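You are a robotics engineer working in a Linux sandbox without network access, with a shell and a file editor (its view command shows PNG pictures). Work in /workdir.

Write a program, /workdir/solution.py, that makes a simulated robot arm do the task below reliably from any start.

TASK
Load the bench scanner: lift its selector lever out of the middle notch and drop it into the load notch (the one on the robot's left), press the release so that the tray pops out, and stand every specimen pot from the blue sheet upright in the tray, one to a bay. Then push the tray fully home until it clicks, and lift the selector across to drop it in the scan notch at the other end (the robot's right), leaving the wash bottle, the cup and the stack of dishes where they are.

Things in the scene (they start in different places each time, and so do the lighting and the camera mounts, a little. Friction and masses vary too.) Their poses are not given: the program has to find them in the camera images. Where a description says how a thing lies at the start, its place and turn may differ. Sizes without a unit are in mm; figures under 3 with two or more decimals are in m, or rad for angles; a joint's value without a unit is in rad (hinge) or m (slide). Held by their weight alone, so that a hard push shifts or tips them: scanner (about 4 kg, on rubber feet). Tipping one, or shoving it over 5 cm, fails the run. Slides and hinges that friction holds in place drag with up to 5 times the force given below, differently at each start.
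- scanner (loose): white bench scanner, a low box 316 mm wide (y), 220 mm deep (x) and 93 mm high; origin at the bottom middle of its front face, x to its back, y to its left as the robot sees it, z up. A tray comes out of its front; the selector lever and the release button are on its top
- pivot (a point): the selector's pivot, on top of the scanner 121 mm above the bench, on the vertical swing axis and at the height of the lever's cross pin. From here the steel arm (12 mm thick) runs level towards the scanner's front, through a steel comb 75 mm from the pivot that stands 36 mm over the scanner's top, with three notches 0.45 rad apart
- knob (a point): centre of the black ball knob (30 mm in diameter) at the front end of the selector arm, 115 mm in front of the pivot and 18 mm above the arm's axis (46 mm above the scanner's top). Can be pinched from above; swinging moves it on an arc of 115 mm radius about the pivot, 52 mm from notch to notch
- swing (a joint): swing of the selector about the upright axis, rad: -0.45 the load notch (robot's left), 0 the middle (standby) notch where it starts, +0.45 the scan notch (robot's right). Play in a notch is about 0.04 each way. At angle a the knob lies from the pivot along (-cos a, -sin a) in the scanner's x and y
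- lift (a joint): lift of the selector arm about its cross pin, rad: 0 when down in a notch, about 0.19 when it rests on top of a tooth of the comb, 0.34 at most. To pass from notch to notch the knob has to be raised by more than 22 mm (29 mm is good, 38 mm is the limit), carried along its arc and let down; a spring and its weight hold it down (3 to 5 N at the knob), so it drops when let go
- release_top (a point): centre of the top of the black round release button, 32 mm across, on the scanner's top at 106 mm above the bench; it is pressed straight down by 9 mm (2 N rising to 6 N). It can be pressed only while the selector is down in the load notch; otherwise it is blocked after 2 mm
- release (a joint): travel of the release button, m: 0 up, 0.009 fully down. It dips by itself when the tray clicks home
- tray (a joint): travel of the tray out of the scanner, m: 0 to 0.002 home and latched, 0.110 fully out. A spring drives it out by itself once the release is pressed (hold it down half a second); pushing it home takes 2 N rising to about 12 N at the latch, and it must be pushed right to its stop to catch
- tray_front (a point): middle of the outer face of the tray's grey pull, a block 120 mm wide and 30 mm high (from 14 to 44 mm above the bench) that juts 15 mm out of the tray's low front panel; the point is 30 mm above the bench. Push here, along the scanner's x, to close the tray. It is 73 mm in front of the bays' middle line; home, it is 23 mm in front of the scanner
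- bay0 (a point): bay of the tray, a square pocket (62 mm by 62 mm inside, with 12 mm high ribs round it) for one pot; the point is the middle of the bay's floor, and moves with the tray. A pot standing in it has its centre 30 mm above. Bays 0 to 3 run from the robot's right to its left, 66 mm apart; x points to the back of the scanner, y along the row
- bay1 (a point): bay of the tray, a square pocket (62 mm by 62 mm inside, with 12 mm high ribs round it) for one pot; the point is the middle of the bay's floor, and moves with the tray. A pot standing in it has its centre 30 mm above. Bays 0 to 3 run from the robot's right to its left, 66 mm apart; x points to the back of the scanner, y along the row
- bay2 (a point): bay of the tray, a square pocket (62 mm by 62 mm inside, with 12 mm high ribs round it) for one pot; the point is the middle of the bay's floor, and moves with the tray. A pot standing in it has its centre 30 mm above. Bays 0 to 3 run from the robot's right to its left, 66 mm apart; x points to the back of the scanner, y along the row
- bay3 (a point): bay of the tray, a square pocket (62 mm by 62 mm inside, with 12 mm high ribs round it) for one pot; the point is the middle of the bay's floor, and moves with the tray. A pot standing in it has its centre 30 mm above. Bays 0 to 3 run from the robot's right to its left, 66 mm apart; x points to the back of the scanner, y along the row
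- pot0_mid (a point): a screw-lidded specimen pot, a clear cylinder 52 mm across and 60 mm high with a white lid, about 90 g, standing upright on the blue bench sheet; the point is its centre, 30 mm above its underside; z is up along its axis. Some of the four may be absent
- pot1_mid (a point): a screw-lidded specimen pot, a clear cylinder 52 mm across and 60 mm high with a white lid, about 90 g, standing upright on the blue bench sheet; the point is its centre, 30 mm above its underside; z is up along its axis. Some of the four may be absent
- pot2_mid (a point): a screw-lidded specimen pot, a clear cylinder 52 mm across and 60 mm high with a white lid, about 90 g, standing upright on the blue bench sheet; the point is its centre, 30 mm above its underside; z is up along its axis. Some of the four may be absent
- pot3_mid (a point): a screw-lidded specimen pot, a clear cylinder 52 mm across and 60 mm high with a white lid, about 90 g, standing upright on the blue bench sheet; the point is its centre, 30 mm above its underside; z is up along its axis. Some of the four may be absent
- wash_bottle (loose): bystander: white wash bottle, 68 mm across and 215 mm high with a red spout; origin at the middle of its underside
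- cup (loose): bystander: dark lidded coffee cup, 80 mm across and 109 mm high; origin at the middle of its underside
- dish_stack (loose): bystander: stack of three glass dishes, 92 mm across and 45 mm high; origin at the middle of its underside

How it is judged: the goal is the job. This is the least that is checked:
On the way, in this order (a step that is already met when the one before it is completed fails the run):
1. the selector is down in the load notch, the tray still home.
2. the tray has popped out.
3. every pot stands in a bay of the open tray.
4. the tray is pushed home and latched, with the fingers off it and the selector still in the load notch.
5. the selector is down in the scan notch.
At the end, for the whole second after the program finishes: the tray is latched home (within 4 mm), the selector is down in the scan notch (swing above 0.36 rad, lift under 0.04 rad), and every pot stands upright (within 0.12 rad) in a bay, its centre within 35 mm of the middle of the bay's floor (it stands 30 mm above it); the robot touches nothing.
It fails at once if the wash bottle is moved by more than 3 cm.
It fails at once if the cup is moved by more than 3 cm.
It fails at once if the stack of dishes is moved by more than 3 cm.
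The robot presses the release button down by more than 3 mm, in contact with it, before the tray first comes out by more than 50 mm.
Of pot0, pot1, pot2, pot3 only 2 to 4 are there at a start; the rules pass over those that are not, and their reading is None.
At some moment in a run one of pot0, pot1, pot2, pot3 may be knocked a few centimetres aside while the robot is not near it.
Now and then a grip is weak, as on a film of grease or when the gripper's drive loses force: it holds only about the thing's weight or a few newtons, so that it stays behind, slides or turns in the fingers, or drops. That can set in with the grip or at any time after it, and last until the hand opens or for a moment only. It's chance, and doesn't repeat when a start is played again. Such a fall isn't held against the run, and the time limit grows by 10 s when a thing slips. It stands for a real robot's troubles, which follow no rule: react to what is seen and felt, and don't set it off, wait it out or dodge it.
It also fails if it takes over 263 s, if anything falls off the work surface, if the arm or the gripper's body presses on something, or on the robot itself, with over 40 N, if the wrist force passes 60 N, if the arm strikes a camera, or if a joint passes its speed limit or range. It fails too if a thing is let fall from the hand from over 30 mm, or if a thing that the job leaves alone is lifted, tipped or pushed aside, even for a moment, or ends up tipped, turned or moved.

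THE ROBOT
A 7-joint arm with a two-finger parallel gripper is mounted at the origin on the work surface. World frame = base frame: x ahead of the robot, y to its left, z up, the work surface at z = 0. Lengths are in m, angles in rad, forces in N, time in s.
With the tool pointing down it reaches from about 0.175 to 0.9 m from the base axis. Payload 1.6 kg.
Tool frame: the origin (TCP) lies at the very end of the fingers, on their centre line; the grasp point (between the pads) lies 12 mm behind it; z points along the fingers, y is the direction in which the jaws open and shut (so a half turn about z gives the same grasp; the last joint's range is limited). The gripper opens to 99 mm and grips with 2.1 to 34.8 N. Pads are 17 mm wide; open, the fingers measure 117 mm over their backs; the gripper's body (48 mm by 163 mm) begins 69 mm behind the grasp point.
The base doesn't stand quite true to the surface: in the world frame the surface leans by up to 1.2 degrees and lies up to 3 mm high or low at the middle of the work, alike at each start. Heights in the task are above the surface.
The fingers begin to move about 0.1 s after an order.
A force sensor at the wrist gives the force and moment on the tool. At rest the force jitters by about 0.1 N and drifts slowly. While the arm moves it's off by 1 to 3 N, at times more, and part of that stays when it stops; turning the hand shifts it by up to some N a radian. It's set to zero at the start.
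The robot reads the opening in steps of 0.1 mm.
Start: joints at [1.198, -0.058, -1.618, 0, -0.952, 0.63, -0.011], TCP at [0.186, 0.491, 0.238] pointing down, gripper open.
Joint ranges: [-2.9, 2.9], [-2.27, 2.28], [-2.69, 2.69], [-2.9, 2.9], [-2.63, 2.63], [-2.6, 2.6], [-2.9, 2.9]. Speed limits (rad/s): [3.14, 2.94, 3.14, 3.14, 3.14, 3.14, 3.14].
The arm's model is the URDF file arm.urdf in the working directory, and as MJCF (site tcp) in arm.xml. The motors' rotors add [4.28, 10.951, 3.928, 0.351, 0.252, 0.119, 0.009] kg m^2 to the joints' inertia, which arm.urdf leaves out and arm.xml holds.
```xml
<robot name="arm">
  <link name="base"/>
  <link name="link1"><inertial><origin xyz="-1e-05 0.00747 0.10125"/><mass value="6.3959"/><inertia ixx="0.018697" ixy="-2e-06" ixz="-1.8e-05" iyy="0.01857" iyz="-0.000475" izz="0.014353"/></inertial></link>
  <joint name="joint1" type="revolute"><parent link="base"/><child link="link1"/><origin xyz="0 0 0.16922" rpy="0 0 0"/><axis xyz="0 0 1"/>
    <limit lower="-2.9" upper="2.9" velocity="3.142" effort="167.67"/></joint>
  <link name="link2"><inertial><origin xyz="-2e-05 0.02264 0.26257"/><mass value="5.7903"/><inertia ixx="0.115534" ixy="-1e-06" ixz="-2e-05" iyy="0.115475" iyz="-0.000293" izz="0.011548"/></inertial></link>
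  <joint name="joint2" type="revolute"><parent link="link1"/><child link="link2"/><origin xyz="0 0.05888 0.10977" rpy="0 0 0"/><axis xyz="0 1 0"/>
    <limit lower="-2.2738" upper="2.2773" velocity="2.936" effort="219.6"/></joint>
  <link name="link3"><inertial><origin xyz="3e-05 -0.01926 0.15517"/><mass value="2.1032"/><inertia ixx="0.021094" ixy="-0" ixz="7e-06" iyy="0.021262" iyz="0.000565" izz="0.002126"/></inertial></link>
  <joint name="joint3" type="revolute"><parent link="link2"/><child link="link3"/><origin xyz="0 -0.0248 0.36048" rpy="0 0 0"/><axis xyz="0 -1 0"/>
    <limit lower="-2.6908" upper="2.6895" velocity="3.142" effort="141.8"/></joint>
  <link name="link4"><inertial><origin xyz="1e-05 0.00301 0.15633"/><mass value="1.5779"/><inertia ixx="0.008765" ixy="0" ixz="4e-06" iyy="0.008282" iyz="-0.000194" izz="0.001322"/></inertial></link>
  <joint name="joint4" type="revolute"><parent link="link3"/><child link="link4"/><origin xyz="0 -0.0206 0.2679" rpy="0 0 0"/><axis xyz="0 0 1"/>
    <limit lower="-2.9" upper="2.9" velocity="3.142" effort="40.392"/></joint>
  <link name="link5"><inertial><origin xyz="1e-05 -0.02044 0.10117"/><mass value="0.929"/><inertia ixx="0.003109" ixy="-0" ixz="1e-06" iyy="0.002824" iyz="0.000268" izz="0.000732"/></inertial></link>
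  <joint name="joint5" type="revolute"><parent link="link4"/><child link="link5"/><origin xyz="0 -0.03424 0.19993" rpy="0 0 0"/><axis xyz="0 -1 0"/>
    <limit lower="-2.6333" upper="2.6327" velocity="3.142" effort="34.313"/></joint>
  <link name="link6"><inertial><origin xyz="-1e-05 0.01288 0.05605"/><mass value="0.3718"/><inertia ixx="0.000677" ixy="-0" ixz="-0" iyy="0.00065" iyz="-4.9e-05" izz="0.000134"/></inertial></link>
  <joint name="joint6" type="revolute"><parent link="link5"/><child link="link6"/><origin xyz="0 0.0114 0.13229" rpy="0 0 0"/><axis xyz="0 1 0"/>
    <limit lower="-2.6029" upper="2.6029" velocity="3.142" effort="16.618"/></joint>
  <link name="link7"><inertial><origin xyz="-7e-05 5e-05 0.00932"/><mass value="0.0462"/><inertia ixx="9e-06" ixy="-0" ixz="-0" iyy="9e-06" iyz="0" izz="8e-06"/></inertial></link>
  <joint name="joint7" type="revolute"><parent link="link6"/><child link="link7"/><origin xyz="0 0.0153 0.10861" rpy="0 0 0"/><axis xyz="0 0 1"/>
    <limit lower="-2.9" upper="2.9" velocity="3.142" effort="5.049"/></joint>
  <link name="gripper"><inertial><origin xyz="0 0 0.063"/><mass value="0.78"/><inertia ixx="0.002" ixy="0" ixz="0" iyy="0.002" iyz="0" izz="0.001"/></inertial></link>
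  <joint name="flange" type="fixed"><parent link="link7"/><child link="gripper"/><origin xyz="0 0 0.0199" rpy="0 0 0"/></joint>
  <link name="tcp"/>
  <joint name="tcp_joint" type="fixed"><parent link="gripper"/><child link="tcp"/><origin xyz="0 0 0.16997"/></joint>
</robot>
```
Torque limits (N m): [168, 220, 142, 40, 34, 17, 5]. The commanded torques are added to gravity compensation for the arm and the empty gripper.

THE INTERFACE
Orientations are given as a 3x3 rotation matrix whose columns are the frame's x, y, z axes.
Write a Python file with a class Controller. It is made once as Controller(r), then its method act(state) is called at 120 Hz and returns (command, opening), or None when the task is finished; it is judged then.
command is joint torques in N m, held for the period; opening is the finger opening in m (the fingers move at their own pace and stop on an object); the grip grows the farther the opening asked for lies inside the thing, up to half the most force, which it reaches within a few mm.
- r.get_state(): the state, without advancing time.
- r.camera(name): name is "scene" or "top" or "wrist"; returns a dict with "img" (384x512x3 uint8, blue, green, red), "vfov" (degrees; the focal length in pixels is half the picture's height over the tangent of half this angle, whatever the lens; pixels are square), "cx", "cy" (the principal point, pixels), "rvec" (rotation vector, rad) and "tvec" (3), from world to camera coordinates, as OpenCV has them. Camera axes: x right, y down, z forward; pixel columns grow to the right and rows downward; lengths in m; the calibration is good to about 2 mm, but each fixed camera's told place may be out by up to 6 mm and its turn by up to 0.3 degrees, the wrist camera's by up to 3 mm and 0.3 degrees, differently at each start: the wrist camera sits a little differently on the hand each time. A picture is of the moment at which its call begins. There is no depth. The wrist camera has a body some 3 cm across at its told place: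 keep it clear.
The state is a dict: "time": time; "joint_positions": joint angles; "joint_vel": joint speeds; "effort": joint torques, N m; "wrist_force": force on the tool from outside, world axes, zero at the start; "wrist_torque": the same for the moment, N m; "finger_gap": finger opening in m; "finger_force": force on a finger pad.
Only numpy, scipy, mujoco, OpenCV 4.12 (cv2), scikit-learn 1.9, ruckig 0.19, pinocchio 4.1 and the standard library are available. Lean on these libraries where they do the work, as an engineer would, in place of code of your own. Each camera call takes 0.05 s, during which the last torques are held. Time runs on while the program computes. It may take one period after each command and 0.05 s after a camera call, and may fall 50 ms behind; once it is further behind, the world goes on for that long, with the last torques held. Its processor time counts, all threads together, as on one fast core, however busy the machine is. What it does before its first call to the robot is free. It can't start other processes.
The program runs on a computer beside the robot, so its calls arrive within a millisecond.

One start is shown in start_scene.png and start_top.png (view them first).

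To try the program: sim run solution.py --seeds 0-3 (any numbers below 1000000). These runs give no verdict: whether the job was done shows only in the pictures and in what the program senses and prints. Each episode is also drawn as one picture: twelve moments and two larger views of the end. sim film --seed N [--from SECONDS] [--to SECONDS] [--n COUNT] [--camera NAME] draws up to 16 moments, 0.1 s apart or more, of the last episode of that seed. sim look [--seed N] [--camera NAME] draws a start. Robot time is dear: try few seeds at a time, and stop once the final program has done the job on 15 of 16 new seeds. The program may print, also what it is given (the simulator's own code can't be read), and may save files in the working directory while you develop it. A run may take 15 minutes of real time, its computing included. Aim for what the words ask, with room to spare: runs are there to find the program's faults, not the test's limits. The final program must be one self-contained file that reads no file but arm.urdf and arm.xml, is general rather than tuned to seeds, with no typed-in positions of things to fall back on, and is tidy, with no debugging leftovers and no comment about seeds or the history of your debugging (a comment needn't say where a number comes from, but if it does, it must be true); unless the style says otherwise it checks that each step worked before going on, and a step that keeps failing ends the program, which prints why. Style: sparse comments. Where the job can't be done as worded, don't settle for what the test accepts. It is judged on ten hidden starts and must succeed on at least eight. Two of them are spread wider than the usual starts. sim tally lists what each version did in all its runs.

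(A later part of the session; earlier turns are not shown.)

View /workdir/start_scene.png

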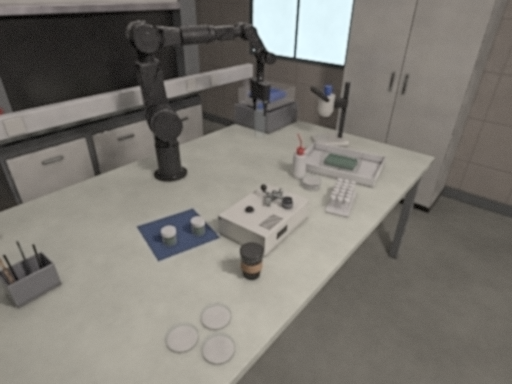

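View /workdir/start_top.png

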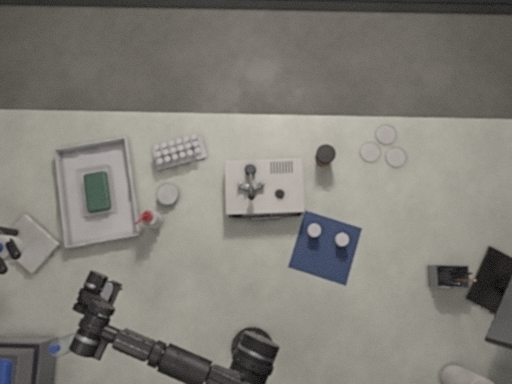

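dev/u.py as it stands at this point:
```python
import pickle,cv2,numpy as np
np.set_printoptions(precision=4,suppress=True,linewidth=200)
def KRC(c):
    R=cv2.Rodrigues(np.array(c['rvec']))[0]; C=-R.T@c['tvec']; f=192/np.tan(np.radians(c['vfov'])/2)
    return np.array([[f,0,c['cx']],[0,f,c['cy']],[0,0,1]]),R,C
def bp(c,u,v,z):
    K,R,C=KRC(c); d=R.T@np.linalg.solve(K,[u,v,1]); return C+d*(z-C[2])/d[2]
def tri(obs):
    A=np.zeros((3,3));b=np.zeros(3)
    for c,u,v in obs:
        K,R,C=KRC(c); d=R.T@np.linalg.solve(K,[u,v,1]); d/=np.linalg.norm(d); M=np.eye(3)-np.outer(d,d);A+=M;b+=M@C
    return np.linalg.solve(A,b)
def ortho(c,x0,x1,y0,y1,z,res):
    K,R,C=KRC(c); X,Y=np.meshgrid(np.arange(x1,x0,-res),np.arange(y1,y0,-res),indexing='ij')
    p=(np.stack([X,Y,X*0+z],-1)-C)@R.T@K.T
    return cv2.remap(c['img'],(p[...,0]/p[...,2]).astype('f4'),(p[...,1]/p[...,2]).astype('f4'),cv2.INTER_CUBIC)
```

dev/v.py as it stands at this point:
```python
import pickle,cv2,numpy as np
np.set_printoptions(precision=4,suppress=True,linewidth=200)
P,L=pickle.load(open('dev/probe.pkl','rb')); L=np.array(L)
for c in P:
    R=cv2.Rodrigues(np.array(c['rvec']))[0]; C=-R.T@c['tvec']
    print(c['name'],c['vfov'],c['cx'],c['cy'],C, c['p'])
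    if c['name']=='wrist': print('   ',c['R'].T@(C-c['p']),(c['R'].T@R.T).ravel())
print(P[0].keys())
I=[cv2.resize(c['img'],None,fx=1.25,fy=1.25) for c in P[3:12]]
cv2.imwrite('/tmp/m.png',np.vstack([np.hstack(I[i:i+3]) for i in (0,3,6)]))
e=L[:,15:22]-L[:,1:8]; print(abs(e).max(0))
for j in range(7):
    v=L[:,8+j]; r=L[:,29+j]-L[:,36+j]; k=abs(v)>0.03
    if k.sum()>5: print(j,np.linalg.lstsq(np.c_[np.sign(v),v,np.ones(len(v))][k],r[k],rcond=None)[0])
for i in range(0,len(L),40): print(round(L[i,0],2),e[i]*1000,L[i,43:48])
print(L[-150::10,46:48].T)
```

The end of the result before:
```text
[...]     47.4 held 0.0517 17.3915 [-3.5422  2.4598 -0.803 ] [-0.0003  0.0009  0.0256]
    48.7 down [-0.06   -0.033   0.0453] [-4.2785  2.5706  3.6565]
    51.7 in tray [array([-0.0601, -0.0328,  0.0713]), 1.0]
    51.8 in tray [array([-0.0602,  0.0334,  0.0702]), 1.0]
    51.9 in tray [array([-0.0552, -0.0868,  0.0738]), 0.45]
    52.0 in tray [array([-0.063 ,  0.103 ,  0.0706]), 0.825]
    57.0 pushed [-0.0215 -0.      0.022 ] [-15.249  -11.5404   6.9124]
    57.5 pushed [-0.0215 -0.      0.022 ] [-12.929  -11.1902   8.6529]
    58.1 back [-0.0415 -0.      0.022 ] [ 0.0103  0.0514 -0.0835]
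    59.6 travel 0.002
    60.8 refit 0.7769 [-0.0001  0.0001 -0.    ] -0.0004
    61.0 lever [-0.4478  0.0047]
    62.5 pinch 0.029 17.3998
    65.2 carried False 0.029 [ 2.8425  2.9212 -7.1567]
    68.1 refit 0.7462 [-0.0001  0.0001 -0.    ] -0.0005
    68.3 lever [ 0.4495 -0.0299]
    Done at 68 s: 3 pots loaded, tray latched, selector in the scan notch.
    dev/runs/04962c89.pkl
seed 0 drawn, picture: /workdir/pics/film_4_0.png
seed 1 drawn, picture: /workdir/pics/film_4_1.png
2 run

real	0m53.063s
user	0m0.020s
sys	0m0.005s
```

View /workdir/pics/film_4_0.png

```bash
cd /workdir; cat > dev/show.py <<'E'
import sys;sys.path.insert(0,'dev')
from u import *
P,L=pickle.load(open('dev/runs/%s.pkl'%sys.argv[1],'rb'))
a,b=float(sys.argv[2]),float(sys.argv[3])
I=[]
for c in P:
    if a<=c['t']<=b:
        i=c['img'].copy(); cv2.putText(i,'%.1f'%c['t'],(5,20),0,.6,(0,0,255),2); I.append(i)
I=I[::int(np.ceil(len(I)/16))]
while len(I)%4: I.append(I[0]*0)
cv2.imwrite('/tmp/m.png',np.vstack([np.hstack(I[i:i+4]) for i in range(0,len(I),4)]))
E
python dev/show.py 0411a90f 22 58; python -c "
import sys;sys.path.insert(0,'dev')
from u import *
P,L=pickle.load(open('dev/runs/0411a90f.pkl','rb'))
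for a,b,k in ((60,63.5,10),(35,38.3,10),(16.8,18,8)):
  print(L[(L[:,0]>a)&(L[:,0]<b)][::k][:,[0,1,2,3,6,7,8,9]])
print(abs(L[:,-7:]).max(0)); d=np.diff(L[:,0]); print(np.sort(d)[-40:])
"
```

View /tmp/m.png

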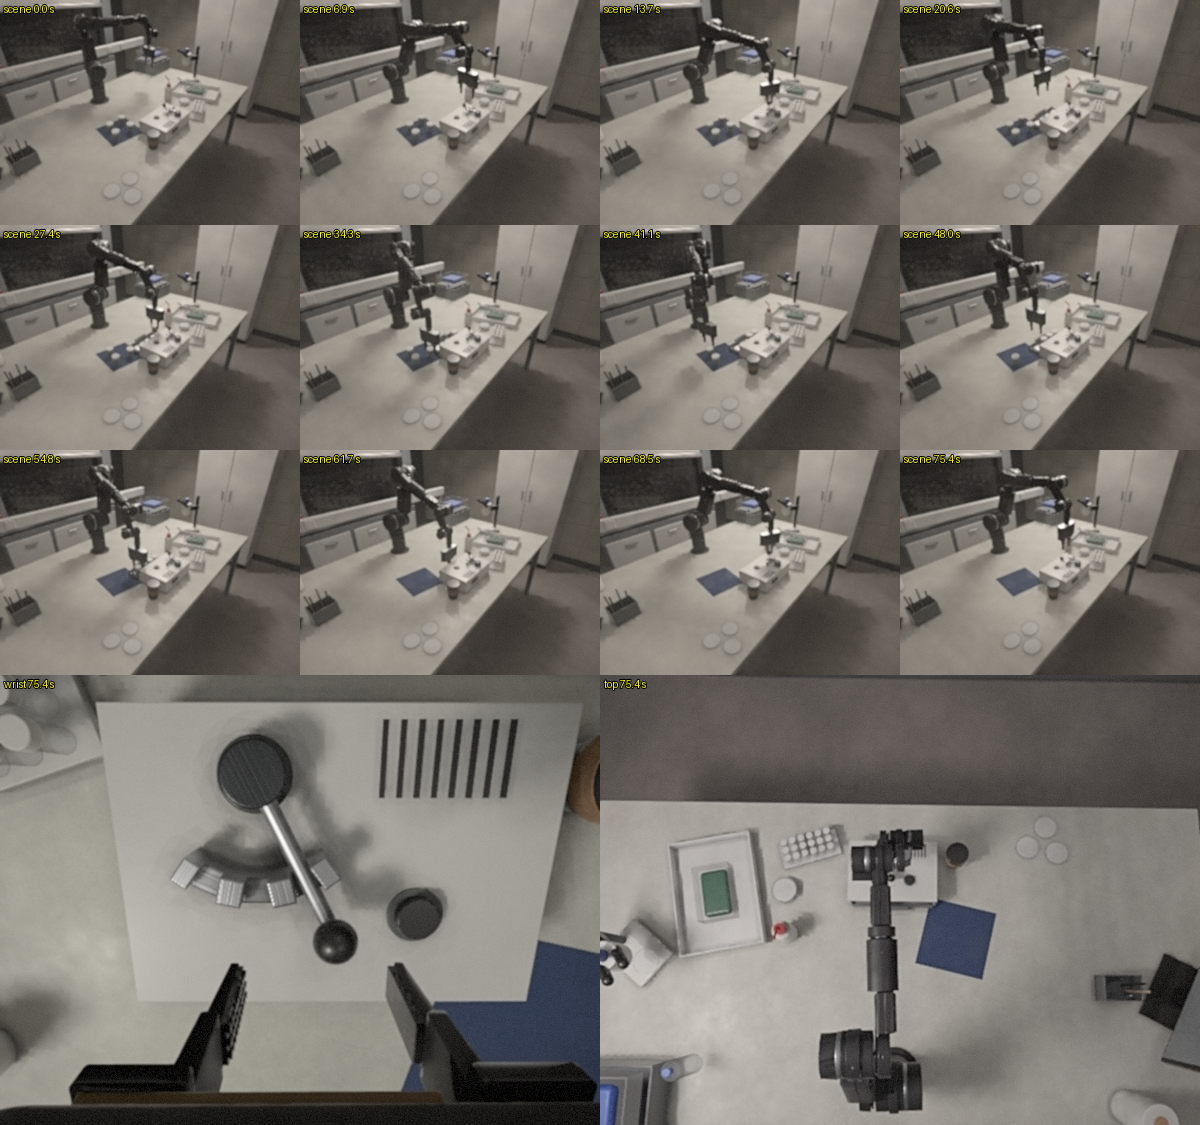

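```text
[[ 60.0083   0.471    0.0168   0.0228  -1.2468  -0.1348   2.449    0.0004]
 [ 60.0917   0.48     0.0167   0.0227  -1.5265  -0.4526   2.1492   0.0004]
 [ 60.175    0.4893   0.0167   0.0227  -1.916    0.0034   2.1081   0.0004]
 [ 60.2583   0.4986   0.0167   0.0227  -2.2148   0.6675   2.1384   0.0004]
 [ 60.3417   0.5077   0.0167   0.0227  -2.1595   0.1072   1.7215   0.0004]
 [ 60.425    0.5164   0.0167   0.0226  -3.2482  -0.0351   1.3605   0.0004]
 [ 60.5083   0.5242   0.0167   0.0226  -3.4411   0.1759   0.9088   0.0004]
 [ 60.5917   0.5312   0.0167   0.0226  -3.5057  -0.4213  -0.091    0.0004]
 [ 60.675    0.537    0.0167   0.0226  -4.9566  -0.1021   0.9832   0.0004]
 [ 60.7583   0.5416   0.0167   0.0226  -5.3609  -0.3      0.7511   0.0004]
 [ 60.8417   0.545    0.0167   0.0226  -5.5227  -0.4017   0.9177   0.0004]
 [ 60.925    0.5473   0.0167   0.0226  -4.1454  -0.2779  -0.564    0.0004]
 [ 61.0083   0.5485   0.0167   0.0226  -3.9049  -0.4796  -1.1047   0.0004]
 [ 61.0917   0.5489   0.0167   0.0226  -4.2091  -0.5756  -1.4733   0.0004]
 [ 61.175    0.549    0.0167   0.0226  -4.2533  -0.4928  -1.3357   0.0004]
 [ 61.2583   0.55     0.0167   0.0225  -4.6499  -0.4664  -1.8284   0.0004]
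 [ 61.3417   0.551    0.0167   0.0225  -4.4853  -0.187   -2.0556   0.0004]
 [ 61.425    0.552    0.0167   0.0225  -5.0025  -0.2539  -2.2959   0.0004]
 [ 61.5083   0.553    0.0167   0.0225  -4.931   -0.444   -2.8101   0.0004]
 [ 61.5917   0.554    0.0167   0.0225  -4.9688  -0.2631  -3.5695   0.0004]
 [ 61.675    0.555    0.0167   0.0225  -4.8973  -0.3663  -3.7315   0.0004]
 [ 61.7583   0.556    0.0167   0.0225  -4.8577  -0.3909  -4.0111   0.0004]
 [ 61.8417   0.557    0.0167   0.0225  -4.8563  -0.3673  -4.1837   0.0004]
 [ 61.925    0.558    0.0167   0.0225  -4.93    -0.2476  -4.2666   0.0004]
 [ 62.0083   0.559    0.0166   0.0225  -4.7523  -0.2564  -4.6912   0.0004]
 [ 62.0917   0.56     0.0166   0.0225  -5.0214  -0.381   -4.5607   0.0004]
 [ 62.175    0.561    0.0166   0.0225  -4.2805  -0.4701  -5.6125   0.0004]
 [ 62.2583   0.562    0.0166   0.0225  -5.8875  -0.2681  -4.4664   0.0004]
 [ 62.3417   0.563    0.0166   0.0225  -7.2738   0.0316  -3.378    0.0004]
 [ 62.425    0.564    0.0166   0.0225  -8.5479   0.2511  -2.203    0.0004]
 [ 62.5083   0.565    0.0166   0.0225  -9.6124   0.4471  -0.9408   0.0004]
 [ 62.5917   0.566    0.0166   0.0225 -10.828    0.6838   0.4454   0.0004]
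 [ 62.675    0.567    0.0166   0.0225 -12.0113   1.0494   2.0243   0.0004]
 [ 62.7583   0.568    0.0166   0.0225 -13.1083   1.2359   3.4255   0.0004]
 [ 62.8417   0.5689   0.0166   0.0225 -14.1581   1.7074   5.1103   0.0004]
 [ 62.925    0.5689   0.0166   0.0225 -13.5119   1.8674   4.2279   0.0004]
 [ 63.0083   0.5689   0.0166   0.0225 -12.342    2.1145   4.028    0.0004]
 [ 63.0917   0.5689   0.0166   0.0225 -12.1816   2.1782   4.7991   0.0004]
 [ 63.175    0.5689   0.0166   0.0225 -12.1213   2.5284   5.4635   0.0004]
 [ 63.2583   0.5689   0.0166   0.0225 -12.0703   2.4631   6.112    0.0004]
 [ 63.3417   0.5689   0.0166   0.0225 -11.9296   2.8145   6.8365   0.0004]
 [ 63.425    0.5658   0.0166   0.0225  -5.264    2.835    2.7967   0.0004]]
[[35.0083  0.5318 -0.1689  0.0714 -0.061  -6.4232 -1.0983  0.0517]
 [35.0917  0.5318 -0.1689  0.0714  0.0974 -6.5082 -1.0161  0.0517]
 [35.225   0.5318 -0.1689  0.0714  0.0027 -6.4193 -1.1157  0.0517]
 [35.3083  0.5318 -0.1689  0.0714 -0.1932 -6.3924 -1.012   0.0517]
 [35.3917  0.5318 -0.1675  0.0714  0.1129 -7.3507 -0.9202  0.0517]
 [35.475   0.5317 -0.1599  0.0715 -0.589  -8.1669 -0.6385  0.0517]
 [35.5583  0.5316 -0.1443  0.0715  0.1709 -8.0492 -0.4819  0.0517]
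 [35.6417  0.5315 -0.1229  0.0715  0.2005 -7.0098 -0.8651  0.0517]
 [35.725   0.5314 -0.0997  0.0715 -0.117  -6.1031 -0.9871  0.0517]
 [35.8083  0.5313 -0.0795  0.0715  0.4696 -5.3178 -1.0506  0.0518]
 [35.8917  0.5312 -0.0659  0.0715 -0.1358 -5.5149 -0.6981  0.0517]
 [35.975   0.5312 -0.0602  0.0715 -0.0046 -5.808  -0.6386  0.0517]
 [36.0583  0.5312 -0.0596  0.0715 -0.0101 -6.6122 -0.495   0.0517]
 [36.1417  0.5312 -0.0573  0.0715 -0.2822 -7.5045 -0.6868  0.0517]
 [36.225   0.5311 -0.0481  0.0715 -0.4252 -7.9989 -1.1367  0.0517]
 [36.3083  0.531  -0.0312  0.0716 -0.2508 -7.8074 -0.9423  0.0517]
 [36.3917  0.5309 -0.009   0.0716 -0.5453 -7.0159 -1.147   0.0517]
 [36.475   0.5308  0.014   0.0716  0.0211 -6.3723 -0.985   0.0517]
 [36.5583  0.5307  0.0331  0.0716  0.5461 -6.1218 -0.8421  0.0517]
 [36.6417  0.5306  0.0451  0.0716 -0.1043 -5.5692 -1.0886  0.0517]
 [36.725   0.5306  0.0494  0.0716 -0.1156 -5.9777 -0.9278  0.0517]
 [36.8083  0.5306  0.0496  0.0716 -0.1388 -6.6794 -0.9198  0.0517]
 [36.8917  0.5306  0.0496  0.0716 -0.1442 -6.7049 -0.8799  0.0517]
 [37.025   0.5306  0.0496  0.0716 -0.0743 -6.6079 -0.8615  0.0517]
 [37.1083  0.5306  0.0496  0.0711 -0.2054 -6.8195 -0.3785  0.0517]
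 [37.1917  0.5306  0.0496  0.0695  0.0201 -6.8408 -0.6981  0.0517]
 [37.275   0.5306  0.0496  0.0678 -0.035  -6.871  -0.6224  0.0517]
 [37.3583  0.5306  0.0496  0.0661  0.0559 -6.6749 -0.6597  0.0517]
 [37.4417  0.5306  0.0496  0.0645  0.0958 -6.6747 -0.719   0.0517]
 [37.525   0.5306  0.0497  0.0628 -0.0682 -6.8298 -0.8482  0.0517]
 [37.6083  0.5306  0.0497  0.0611 -0.0876 -6.7283 -1.0078  0.0517]
 [37.6917  0.5306  0.0497  0.0595 -0.2878 -6.758  -0.6376  0.0517]
 [37.775   0.5306  0.0497  0.0578 -0.2124 -6.7976 -0.5931  0.0517]
 [37.8583  0.5306  0.0497  0.0561 -0.2134 -6.5577 -0.6195  0.0517]
 [37.9417  0.5306  0.0497  0.0545 -0.1743 -6.5658 -0.5624  0.0517]
 [38.025   0.5306  0.0497  0.0528 -0.2376 -6.3636 -0.6691  0.0517]
 [38.1083  0.5306  0.0497  0.0525 -0.7859 -6.5007  3.3617  0.0517]
 [38.1917  0.5306  0.0497  0.0525 -0.1531 -6.8002  0.2081  0.056 ]
 [38.275   0.5306  0.0497  0.0525 -0.0303 -6.7288 -0.0313  0.0658]]
[[16.8083  0.6656 -0.0436  0.1179  2.6819 -2.5039 -1.0312  0.0004]
 [16.875   0.6656 -0.0436  0.1144  2.8633 -2.6658 -0.5824  0.0004]
 [16.9417  0.6656 -0.0436  0.1142  2.8721 -2.8588  0.2097  0.0004]
 [17.0083  0.6656 -0.0436  0.1142  2.8169 -2.9293  0.1819  0.0004]
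 [17.075   0.6656 -0.0436  0.113   2.8621 -2.859   0.4436  0.0004]
 [17.1417  0.6656 -0.0436  0.1117  2.704  -2.524   0.3502  0.0004]
 [17.2083  0.6656 -0.0436  0.1103  2.675  -2.6855 -0.0797  0.0004]
 [17.275   0.6656 -0.0436  0.109   2.6959 -2.7926  0.0099  0.0004]
 [17.3417  0.6656 -0.0436  0.1077  2.6189 -2.7747 -0.121   0.0004]
 [17.4083  0.6656 -0.0436  0.1063  2.6858 -2.8954 -0.0969  0.0004]
 [17.475   0.6656 -0.0436  0.105   2.2015 -3.2348  2.9302  0.0004]
 [17.5417  0.6656 -0.0436  0.1037  2.1218 -2.8589  3.5365  0.0004]
 [17.6083  0.6656 -0.0436  0.1023  1.9274 -2.6466  4.0376  0.0004]
 [17.675   0.6656 -0.0436  0.101   1.7701 -2.8195  4.8062  0.0004]
 [17.7417  0.6656 -0.0435  0.0997  1.9324 -2.1353  3.9412  0.0004]
 [17.8083  0.6656 -0.0435  0.0983  2.1817 -2.2106  4.6311  0.0004]
 [17.875   0.6656 -0.0435  0.097   2.2909 -2.2162  5.0038  0.0004]
 [17.9417  0.6656 -0.0435  0.0958  1.5699 -3.0869 12.4683  0.0004]]
[0.0008 0.0016 0.002  0.0028 0.0102 0.0208 0.0039]
[0.0084 0.0084 0.0084 0.0084 0.0084 0.0084 0.0084 0.0084 0.0084 0.0084 0.0084 0.0084 0.0084 0.0583 0.0583 0.0583 0.0583 0.0583 0.0583 0.0583 0.0583 0.0583 0.0583 0.0583 0.0583 0.0583 0.0583 0.0583
 0.0583 0.0583 0.0584 0.0584 0.0584 0.0584 0.0584 0.0584 0.0584 0.0584 0.0584 0.0584]
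```

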